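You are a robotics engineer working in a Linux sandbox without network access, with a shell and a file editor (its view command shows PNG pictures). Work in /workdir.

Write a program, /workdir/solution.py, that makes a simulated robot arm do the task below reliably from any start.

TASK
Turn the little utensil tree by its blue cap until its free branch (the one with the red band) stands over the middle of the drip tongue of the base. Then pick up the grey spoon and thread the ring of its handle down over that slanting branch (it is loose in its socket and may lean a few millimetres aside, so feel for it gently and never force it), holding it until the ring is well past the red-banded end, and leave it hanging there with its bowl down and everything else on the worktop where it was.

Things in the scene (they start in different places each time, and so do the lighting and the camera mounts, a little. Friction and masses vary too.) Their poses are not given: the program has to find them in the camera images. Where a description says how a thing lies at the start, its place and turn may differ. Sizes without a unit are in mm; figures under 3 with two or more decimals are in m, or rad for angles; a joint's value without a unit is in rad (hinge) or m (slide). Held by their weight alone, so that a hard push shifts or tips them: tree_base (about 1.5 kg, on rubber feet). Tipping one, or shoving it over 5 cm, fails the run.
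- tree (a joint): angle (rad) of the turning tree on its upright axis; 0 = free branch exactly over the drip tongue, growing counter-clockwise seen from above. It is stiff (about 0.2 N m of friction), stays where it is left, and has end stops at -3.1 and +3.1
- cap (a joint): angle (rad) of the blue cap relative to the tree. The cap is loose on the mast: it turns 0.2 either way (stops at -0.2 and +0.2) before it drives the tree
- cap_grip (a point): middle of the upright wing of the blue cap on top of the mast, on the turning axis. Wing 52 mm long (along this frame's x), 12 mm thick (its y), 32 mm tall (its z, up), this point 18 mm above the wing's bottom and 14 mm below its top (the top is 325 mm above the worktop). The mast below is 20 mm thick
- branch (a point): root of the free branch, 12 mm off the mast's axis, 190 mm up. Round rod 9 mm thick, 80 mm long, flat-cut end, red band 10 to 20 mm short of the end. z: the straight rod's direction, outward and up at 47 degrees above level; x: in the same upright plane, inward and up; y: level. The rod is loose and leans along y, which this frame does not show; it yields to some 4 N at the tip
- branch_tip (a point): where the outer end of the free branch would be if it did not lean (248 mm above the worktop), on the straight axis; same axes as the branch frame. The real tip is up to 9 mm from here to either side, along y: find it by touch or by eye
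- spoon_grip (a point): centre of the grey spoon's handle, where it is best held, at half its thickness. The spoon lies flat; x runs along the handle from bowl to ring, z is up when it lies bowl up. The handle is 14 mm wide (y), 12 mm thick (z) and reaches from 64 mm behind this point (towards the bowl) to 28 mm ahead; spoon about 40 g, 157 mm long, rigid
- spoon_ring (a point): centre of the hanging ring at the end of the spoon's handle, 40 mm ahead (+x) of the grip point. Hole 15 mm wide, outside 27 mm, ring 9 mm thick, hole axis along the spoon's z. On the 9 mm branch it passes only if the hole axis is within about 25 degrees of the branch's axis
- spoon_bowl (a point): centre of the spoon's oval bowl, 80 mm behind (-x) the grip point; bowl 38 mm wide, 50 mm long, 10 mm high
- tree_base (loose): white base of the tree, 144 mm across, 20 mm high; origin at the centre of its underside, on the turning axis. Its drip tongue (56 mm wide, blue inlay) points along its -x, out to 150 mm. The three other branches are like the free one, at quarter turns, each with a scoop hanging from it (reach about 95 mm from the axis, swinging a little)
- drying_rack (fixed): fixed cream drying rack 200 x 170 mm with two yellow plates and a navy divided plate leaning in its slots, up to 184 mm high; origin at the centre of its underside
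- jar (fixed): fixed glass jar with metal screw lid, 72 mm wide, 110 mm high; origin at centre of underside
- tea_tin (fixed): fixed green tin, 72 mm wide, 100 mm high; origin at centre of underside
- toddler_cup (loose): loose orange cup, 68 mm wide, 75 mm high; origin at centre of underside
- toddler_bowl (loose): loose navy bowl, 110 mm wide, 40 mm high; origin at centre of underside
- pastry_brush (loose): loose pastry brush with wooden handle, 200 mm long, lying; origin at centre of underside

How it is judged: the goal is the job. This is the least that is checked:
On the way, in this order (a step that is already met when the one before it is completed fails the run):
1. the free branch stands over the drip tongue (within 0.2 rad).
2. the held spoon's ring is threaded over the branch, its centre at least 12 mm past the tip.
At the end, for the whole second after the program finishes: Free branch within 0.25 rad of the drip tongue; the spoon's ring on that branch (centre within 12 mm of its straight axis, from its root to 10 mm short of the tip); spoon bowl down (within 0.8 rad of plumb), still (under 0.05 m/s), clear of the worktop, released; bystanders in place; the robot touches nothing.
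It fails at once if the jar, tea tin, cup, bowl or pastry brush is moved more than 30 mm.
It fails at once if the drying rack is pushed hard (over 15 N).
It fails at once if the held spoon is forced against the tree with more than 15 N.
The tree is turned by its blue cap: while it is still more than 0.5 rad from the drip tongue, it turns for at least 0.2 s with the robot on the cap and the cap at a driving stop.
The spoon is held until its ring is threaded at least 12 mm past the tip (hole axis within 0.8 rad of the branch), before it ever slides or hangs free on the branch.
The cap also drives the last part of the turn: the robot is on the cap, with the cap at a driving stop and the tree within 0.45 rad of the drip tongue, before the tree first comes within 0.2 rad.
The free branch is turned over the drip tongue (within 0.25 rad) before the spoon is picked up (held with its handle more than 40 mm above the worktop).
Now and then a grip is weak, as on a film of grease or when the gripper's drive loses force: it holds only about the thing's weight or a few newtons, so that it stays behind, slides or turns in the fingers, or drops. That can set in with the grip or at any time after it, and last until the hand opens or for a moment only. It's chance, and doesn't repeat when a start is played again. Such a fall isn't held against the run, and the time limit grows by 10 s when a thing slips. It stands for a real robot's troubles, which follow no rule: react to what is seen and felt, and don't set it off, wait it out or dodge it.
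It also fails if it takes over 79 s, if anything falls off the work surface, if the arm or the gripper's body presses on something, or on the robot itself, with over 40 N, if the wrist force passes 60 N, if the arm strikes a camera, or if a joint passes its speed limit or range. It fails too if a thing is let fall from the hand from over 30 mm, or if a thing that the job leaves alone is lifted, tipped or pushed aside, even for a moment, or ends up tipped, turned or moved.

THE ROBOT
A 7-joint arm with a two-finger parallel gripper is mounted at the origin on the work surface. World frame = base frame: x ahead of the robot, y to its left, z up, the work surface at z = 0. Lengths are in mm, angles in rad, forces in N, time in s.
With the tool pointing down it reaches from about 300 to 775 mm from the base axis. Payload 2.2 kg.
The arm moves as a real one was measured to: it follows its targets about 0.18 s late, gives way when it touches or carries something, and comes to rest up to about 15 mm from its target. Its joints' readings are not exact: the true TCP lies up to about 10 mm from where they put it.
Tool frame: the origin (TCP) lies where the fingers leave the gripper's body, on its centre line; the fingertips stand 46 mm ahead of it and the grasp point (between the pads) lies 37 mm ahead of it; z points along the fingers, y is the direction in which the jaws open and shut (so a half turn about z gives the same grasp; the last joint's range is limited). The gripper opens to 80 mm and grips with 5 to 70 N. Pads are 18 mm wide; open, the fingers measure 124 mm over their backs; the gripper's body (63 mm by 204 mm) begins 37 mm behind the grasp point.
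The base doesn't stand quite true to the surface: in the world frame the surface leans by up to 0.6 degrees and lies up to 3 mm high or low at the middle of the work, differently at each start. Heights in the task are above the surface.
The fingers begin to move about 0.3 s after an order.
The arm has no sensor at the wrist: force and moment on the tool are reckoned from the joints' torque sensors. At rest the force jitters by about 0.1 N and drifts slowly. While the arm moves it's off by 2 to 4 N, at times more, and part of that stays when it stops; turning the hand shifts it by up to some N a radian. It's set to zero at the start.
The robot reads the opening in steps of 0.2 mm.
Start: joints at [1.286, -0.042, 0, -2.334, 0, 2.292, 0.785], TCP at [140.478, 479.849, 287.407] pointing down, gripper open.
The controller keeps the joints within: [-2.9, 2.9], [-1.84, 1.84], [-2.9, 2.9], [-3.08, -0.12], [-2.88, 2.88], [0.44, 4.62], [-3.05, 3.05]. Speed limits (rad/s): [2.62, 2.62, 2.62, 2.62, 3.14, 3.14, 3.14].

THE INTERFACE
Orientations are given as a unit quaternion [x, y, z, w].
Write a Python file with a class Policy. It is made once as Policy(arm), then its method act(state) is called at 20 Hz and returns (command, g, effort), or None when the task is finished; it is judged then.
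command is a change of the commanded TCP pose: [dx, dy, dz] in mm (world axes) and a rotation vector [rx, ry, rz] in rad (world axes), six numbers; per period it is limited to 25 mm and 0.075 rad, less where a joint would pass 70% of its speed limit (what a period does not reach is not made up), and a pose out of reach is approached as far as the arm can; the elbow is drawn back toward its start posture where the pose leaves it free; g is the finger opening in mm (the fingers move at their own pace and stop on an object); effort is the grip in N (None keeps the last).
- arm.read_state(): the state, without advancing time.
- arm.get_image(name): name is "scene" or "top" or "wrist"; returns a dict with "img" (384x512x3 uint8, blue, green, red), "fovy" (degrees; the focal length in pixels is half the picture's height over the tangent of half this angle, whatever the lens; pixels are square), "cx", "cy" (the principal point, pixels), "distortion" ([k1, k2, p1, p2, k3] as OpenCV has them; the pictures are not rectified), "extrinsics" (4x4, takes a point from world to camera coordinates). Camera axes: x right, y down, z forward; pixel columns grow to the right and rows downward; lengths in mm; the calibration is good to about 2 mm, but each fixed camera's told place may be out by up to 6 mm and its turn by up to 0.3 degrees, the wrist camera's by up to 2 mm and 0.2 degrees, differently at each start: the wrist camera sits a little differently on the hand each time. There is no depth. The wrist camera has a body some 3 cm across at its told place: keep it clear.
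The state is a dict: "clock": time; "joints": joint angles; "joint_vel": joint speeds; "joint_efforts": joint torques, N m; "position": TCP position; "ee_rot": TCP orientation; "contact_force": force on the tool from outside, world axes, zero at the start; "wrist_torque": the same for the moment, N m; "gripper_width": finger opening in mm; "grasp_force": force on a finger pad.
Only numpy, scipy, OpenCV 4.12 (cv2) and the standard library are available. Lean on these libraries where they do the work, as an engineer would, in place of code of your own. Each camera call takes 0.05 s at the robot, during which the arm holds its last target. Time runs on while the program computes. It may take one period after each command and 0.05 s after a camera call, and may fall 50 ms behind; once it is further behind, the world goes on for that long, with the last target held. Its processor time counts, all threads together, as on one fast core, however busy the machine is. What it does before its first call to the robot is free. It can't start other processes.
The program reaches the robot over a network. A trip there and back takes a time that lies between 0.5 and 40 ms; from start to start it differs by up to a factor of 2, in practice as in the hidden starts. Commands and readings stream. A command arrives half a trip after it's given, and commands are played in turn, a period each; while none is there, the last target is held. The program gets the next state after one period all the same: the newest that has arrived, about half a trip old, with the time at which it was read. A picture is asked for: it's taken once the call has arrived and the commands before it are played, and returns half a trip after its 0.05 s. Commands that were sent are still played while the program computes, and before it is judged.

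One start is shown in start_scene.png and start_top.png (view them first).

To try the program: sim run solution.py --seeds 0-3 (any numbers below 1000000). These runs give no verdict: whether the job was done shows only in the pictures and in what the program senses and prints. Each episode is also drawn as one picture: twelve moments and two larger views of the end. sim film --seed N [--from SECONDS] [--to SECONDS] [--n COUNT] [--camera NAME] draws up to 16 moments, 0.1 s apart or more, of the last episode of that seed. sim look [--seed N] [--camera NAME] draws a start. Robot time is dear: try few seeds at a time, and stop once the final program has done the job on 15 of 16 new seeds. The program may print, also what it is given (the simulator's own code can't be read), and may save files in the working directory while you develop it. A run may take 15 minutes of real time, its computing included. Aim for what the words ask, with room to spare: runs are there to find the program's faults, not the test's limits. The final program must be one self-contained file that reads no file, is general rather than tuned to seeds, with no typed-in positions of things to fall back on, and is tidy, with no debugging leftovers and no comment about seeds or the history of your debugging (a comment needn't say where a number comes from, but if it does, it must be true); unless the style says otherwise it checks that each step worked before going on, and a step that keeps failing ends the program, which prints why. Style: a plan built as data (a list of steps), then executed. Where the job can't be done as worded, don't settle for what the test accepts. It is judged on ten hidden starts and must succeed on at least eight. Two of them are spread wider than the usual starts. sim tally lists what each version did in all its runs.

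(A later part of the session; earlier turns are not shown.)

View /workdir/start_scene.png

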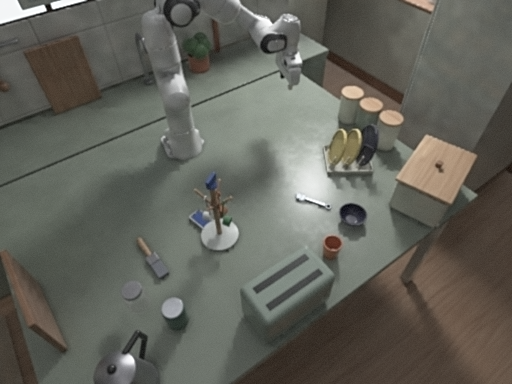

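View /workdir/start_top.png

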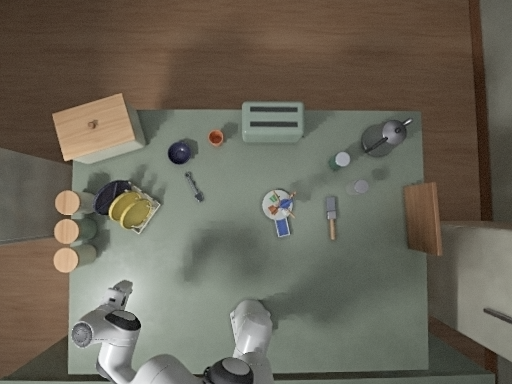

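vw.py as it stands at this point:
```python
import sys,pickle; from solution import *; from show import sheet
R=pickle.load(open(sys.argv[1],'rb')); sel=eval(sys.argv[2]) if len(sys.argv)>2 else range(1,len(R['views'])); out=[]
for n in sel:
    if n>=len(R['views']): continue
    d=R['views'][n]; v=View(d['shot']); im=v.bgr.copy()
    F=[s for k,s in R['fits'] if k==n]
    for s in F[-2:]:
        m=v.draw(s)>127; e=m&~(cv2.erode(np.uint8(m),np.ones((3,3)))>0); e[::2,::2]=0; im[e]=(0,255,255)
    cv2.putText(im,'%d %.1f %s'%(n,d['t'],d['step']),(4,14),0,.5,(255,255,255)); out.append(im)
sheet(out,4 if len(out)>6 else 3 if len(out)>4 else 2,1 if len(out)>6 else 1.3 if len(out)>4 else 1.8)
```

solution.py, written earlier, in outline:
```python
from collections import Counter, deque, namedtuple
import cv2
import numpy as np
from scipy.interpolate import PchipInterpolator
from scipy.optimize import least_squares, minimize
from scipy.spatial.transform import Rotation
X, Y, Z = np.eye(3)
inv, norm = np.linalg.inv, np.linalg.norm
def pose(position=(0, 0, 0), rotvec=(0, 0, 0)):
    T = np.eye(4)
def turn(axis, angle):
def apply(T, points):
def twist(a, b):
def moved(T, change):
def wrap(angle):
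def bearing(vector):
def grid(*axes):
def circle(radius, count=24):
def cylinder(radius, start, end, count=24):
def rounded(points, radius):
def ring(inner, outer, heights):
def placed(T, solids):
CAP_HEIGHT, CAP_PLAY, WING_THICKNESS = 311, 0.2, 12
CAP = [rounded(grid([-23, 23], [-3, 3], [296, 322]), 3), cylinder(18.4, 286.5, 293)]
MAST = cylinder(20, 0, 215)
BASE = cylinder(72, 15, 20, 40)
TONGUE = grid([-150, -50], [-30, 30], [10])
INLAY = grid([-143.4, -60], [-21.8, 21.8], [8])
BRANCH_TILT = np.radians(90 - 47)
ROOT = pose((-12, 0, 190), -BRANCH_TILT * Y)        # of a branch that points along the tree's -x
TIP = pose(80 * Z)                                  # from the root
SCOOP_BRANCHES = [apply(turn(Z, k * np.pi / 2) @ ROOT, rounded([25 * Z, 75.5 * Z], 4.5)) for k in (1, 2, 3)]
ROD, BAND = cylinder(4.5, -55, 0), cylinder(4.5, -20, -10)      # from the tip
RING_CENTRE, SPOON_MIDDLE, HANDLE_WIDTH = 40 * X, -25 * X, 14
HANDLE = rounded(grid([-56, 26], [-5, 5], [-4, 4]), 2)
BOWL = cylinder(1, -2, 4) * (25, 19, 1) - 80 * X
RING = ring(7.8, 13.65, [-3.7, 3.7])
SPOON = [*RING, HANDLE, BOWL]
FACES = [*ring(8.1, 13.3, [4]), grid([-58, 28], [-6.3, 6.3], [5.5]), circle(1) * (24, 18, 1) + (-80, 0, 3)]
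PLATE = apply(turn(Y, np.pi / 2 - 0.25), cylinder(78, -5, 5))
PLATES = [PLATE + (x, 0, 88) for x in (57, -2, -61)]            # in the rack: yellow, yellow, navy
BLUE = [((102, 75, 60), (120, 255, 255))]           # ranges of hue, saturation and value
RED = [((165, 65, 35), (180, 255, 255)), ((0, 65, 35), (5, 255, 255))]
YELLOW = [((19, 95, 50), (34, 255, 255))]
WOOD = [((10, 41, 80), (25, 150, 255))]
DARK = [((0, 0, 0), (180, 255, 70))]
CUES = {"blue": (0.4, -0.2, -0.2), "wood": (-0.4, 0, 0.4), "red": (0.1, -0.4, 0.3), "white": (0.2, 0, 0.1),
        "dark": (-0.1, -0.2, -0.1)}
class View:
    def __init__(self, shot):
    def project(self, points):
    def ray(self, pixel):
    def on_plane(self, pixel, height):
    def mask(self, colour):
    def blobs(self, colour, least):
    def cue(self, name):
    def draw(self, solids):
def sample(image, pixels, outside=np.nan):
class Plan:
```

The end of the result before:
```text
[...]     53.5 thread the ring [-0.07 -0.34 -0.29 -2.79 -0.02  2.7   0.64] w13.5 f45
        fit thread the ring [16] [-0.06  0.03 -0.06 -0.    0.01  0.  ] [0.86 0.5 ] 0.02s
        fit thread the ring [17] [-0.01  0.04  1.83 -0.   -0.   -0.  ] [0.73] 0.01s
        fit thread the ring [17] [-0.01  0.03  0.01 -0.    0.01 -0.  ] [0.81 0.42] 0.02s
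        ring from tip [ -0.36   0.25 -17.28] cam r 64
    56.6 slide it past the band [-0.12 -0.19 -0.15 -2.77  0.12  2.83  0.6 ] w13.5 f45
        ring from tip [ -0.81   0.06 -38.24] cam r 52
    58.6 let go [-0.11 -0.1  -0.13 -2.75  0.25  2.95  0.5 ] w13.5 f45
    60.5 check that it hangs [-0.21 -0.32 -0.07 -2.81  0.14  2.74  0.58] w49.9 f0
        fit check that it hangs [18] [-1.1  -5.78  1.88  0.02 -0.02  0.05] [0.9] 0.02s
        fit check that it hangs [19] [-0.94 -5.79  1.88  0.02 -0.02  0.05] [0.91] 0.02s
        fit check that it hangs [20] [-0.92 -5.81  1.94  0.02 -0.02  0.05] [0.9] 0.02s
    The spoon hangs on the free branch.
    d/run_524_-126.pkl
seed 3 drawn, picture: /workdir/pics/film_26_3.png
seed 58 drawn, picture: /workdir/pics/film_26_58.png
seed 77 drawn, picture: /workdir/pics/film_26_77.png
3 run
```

```bash
cd /workdir && python3 - <<'E'
import pickle,numpy as np
from solution import *
np.set_printoptions(precision=1,suppress=True,linewidth=170)
R=pickle.load(open('d/run_656_5.pkl','rb'))
for i,(st,t,c,n,fo) in enumerate(R['log']):
    if 29<st['clock']<58 and i%8==0: print('%.2f'%st['clock'],n[:10],np.array(st['position']),'yaw %.2f'%bearing(t[:3,0]),t[:3,2],'w%.1f f%.1f'%(st['gripper_width'],st['grasp_force']),np.array(st['contact_force']))
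for k in (5,10,11,12,13,14): T=R['views'][k]['spoon']; print(k,T[:3,3],bearing(T[:3,0]))
E
sim tally | tail -2; python3 vw.py d/run_656_5.pkl "[9,10,11,12,13,14]"
```

View /workdir/m.png

```text
29.24 find the s [510.6  57.3 402.7] yaw 0.12 [ 0.1  0.  -1. ] w79.9 f0.0 [-4.8  1.1  1.2]
29.92 make room [511.3  60.  400.7] yaw 0.18 [ 0.1  0.  -1. ] w79.9 f0.0 [-5.6  1.6  1.2]
30.32 make room [508.8  63.  400.6] yaw 0.69 [ 0.1  0.  -1. ] w79.9 f0.0 [-4.   0.8  0.2]
30.72 make room [505.4  65.9 400.5] yaw 1.28 [ 0.  0. -1.] w79.9 f0.0 [-0.3 -1.1 -0.1]
31.12 make room [502.1  73.1 399.2] yaw 1.85 [-0.  0. -1.] w79.9 f0.0 [ 0.9  0.2 -0.3]
31.52 make room [499.1  77.8 396.2] yaw 2.29 [-0.  0. -1.] w79.9 f0.0 [3.1 1.4 1. ]
31.92 make room [496.5  80.7 393.3] yaw 2.54 [ 0. -0. -1.] w79.9 f0.0 [3.9 3.7 1.7]
32.32 make room [495.2  81.7 386.9] yaw 2.60 [ 0. -0. -1.] w79.9 f0.0 [3.5 5.1 1. ]
32.72 make room [495.8  83.5 333.7] yaw 2.60 [ 0. -0. -1.] w79.9 f0.0 [4.  4.8 3. ]
33.12 make room [492.7  83.  156.7] yaw 2.60 [ 0. -0. -1.] w79.9 f0.0 [3.4 4.4 0.4]
33.52 make room [493.7  82.1  88. ] yaw 2.60 [ 0. -0. -1.] w79.9 f0.0 [3.2 4.6 0.2]
33.97 make room [495.9  83.2  92.3] yaw 2.60 [ 0. -0. -1.] w79.9 f0.0 [ 3.3  4.5 -0.1]
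34.37 make room [496.2  83.1  68.8] yaw 2.60 [ 0. -0. -1.] w49.2 f0.0 [3.9 5.2 1.7]
34.77 make room [495.8  82.7  59.8] yaw 2.60 [ 0. -0. -1.] w34.1 f0.0 [3.6 5.  0.7]
35.17 make room [496.3  83.   52.5] yaw 2.60 [ 0. -0. -1.] w33.9 f0.0 [3.7 5.9 2.2]
35.57 make room [496.6  82.7  47.3] yaw 2.60 [ 0. -0. -1.] w33.9 f0.0 [3.6 5.9 2.5]
35.97 make room [497.4  83.   48.6] yaw 2.60 [ 0. -0. -1.] w33.9 f0.0 [3.3 5.8 1.9]
36.37 make room [497.3  83.2  48.6] yaw 2.60 [ 0. -0. -1.] w13.7 f43.2 [3.4 5.5 2.2]
36.77 make room [497.5  83.3  49.1] yaw 2.60 [ 0. -0. -1.] w13.5 f44.8 [3.9 5.5 1.3]
37.17 make room [500.2  85.   72.4] yaw 2.60 [ 0. -0. -1.] w13.5 f44.8 [4.  4.7 0.7]
37.57 make room [498.2  84.6  78.4] yaw 2.23 [ 0. -0. -1.] w13.5 f44.8 [3.7 4.2 0.6]
37.97 make room [507.2 112.3  79.6] yaw 1.61 [ 0. -0. -1.] w13.5 f44.8 [2.  0.8 0.1]
38.37 make room [518.4 138.7  79.5] yaw 1.01 [-0. -0. -1.] w13.5 f44.8 [-0.8  0.1 -0.5]
38.77 make room [529.5 165.   79.6] yaw 0.54 [-0. -0. -1.] w13.5 f44.8 [-2.7 -0.8 -0.3]
39.17 make room [538.5 186.   78.8] yaw 0.27 [ 0. -0. -1.] w13.5 f44.8 [-5.   0.3 -0.4]
39.57 make room [543.8 192.4  78.9] yaw 0.18 [ 0. -0. -1.] w13.5 f44.8 [-6.1  1.  -0.1]
39.97 make room [543.  194.3  75.6] yaw 0.18 [ 0. -0. -1.] w13.5 f44.8 [-5.5  1.7  1. ]
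40.37 make room [543.7 193.   73.4] yaw 0.18 [ 0. -0. -1.] w13.5 f44.8 [-6.1  2.   1.5]
40.77 make room [542.8 194.2  64. ] yaw 0.18 [ 0. -0. -1.] w13.5 f44.8 [-5.4  1.2  1.3]
41.17 make room [543.2 193.3  52.5] yaw 0.18 [ 0. -0. -1.] w13.5 f44.8 [-4.7  0.9  0.9]
41.57 make room [545.  193.7  48.7] yaw 0.18 [ 0. -0. -1.] w13.5 f44.8 [-5.4  1.4  1.4]
41.97 find the s [544.6 194.3  48.4] yaw 0.18 [ 0. -0. -1.] w33.4 f0.0 [-5.1  1.4  0.9]
42.37 find the s [548.4 197.1  82.7] yaw 0.18 [ 0. -0. -1.] w49.7 f0.0 [-5.6  1.5 -2.6]
42.77 find the s [546.1 196.3 283.2] yaw 0.18 [ 0. -0. -1.] w79.7 f0.0 [-6.1  1.6  0.4]
43.17 find the s [541.  193.9 401.5] yaw 0.24 [ 0.  0. -1.] w79.9 f0.0 [-4.8  1.8  0.5]
43.57 find the s [546.5 193.8 398.6] yaw 0.34 [ 0.1  0.  -1. ] w79.9 f0.0 [-5.3  2.   0.6]
44.39 make room [544.2 193.1 398.1] yaw 0.40 [ 0.1  0.  -1. ] w79.9 f0.0 [-4.9  2.1  0.4]
44.79 make room [544.1 191.4 400. ] yaw 0.91 [ 0.   0.1 -1. ] w79.9 f0.0 [-4.   1.1 -0. ]
45.19 make room [544.9 190.9 400. ] yaw 1.47 [ 0.   0.1 -1. ] w79.9 f0.0 [-0.9  0.6 -0.2]
45.59 make room [546.1 191.9 399.3] yaw 2.04 [-0.  0. -1.] w79.9 f0.0 [1.7 1.1 0.4]
45.99 make room [547.6 192.4 397.8] yaw 2.59 [-0.  0. -1.] w79.9 f0.0 [2.9 4.5 1.4]
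46.39 make room [548.8 191.9 394.8] yaw 3.00 [-0.  0. -1.] w79.9 f0.0 [2.1 6.7 0.5]
46.79 make room [549.4 191.8 392. ] yaw -3.03 [-0. -0. -1.] w79.9 f0.0 [2.3 8.  1.9]
47.19 make room [549.4 191.7 387.5] yaw -2.95 [-0.  0. -1.] w79.9 f0.0 [1.4 7.5 1.3]
47.59 make room [550.7 192.3 359.3] yaw -2.95 [-0.  0. -1.] w79.9 f0.0 [2.1 8.9 3.7]
47.99 make room [549.8 191.7 192. ] yaw -2.95 [-0.  0. -1.] w79.9 f0.0 [2.2 8.6 1.2]
48.39 make room [547.5 190.8  85.7] yaw -2.95 [-0.  0. -1.] w79.9 f0.0 [2.2 8.5 0.1]
48.84 make room [550.6 191.9  93.1] yaw -2.95 [-0. -0. -1.] w79.9 f0.0 [2.1 7.6 0. ]
49.24 make room [547.6 193.   77. ] yaw -2.94 [-0. -0. -1.] w59.3 f0.0 [3.5 7.8 1.1]
49.64 make room [546.1 192.5  50.1] yaw -2.94 [-0. -0. -1.] w34.1 f0.0 [2.9 8.5 0.4]
50.04 make room [547.8 193.3  48.8] yaw -2.94 [-0. -0. -1.] w33.9 f0.0 [2.3 7.8 0.9]
50.44 make room [548.6 193.7  48.7] yaw -2.94 [-0. -0. -1.] w33.9 f0.0 [2.3 7.7 0.9]
50.84 make room [548.9 193.8  49.5] yaw -2.94 [-0. -0. -1.] w31.8 f0.0 [2.3 8.  0.9]
51.24 make room [548.5 193.6  49.3] yaw -2.94 [-0. -0. -1.] w13.5 f45.0 [2.7 7.9 0.8]
51.64 make room [549.2 193.9  57.2] yaw -2.94 [-0. -0. -1.] w13.5 f45.0 [ 2.8  7.5 -1.3]
52.04 make room [549.2 193.9  80.3] yaw -3.02 [-0. -0. -1.] w13.5 f45.0 [ 2.3  8.  -0.5]
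52.44 make room [547.  193.3  78.7] yaw 2.62 [-0.  0. -1.] w13.5 f45.0 [ 2.7  6.9 -0.3]
52.84 make room [545.4 195.2  79.3] yaw 1.96 [-0.  0. -1.] w13.5 f45.0 [ 3.   4.5 -0.5]
53.24 make room [544.7 194.7  79.1] yaw 1.33 [ 0.  0. -1.] w13.5 f45.0 [3.2 2.  0.6]
53.64 make room [544.3 195.   79.3] yaw 0.83 [ 0.  0. -1.] w13.5 f45.0 [ 0.8  0.4 -0.5]
54.04 make room [543.8 195.2  79.4] yaw 0.47 [ 0. -0. -1.] w13.5 f45.0 [-2.2 -0.9  0.7]
54.44 make room [543.4 195.8  79.1] yaw 0.25 [ 0. -0. -1.] w13.5 f45.0 [-4.1  1.2  0.5]
54.84 make room [543.4 195.9  79.1] yaw 0.17 [ 0. -0. -1.] w13.5 f45.0 [-3.9  1.6  0.7]
55.24 make room [544.3 192.9  76.2] yaw 0.17 [ 0. -0. -1.] w13.5 f45.0 [-4.7  2.2  0.7]
55.64 make room [543.1 193.1  74.1] yaw 0.17 [ 0. -0. -1.] w13.5 f45.0 [-4.4  1.9 -0.5]
56.04 make room [542.9 194.1  66.2] yaw 0.17 [ 0. -0. -1.] w13.5 f45.0 [-4.7  2.7  1.4]
56.44 make room [541.5 192.9  54.2] yaw 0.17 [ 0. -0. -1.] w13.5 f45.0 [-5.1  1.5  1.7]
56.84 make room [544.  193.3  50.3] yaw 0.17 [ 0. -0. -1.] w13.5 f45.0 [-5.4  2.8  2.3]
57.24 find the s [543.1 194.6  49.6] yaw 0.17 [ 0. -0. -1.] w33.4 f0.0 [-4.6  3.2  2.3]
57.64 find the s [546.7 196.4  84.5] yaw 0.17 [ 0. -0. -1.] w49.7 f0.0 [-4.9  1.1 -2.1]
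5 [575.2 196.5   4.8] 0.17043600856749133
10 [475.   94.8   1. ] 2.602115224644532
11 [568.8 197.8   2.1] 0.17787377372899327
12 [526.7 186.5   1.8] -2.9492814813411354
13 [568.8 197.8   2.1] 0.17787377372899327
14 [574.8 195.2   3.2] 0.1683106674259189
version 10, dev.py: 3 runs, on seeds 3,58,77; peak wrist force 13 N, highest fall 143 mm, largest shift of a thing to be left alone 0 mm
The program as it stands hasn't run.
```

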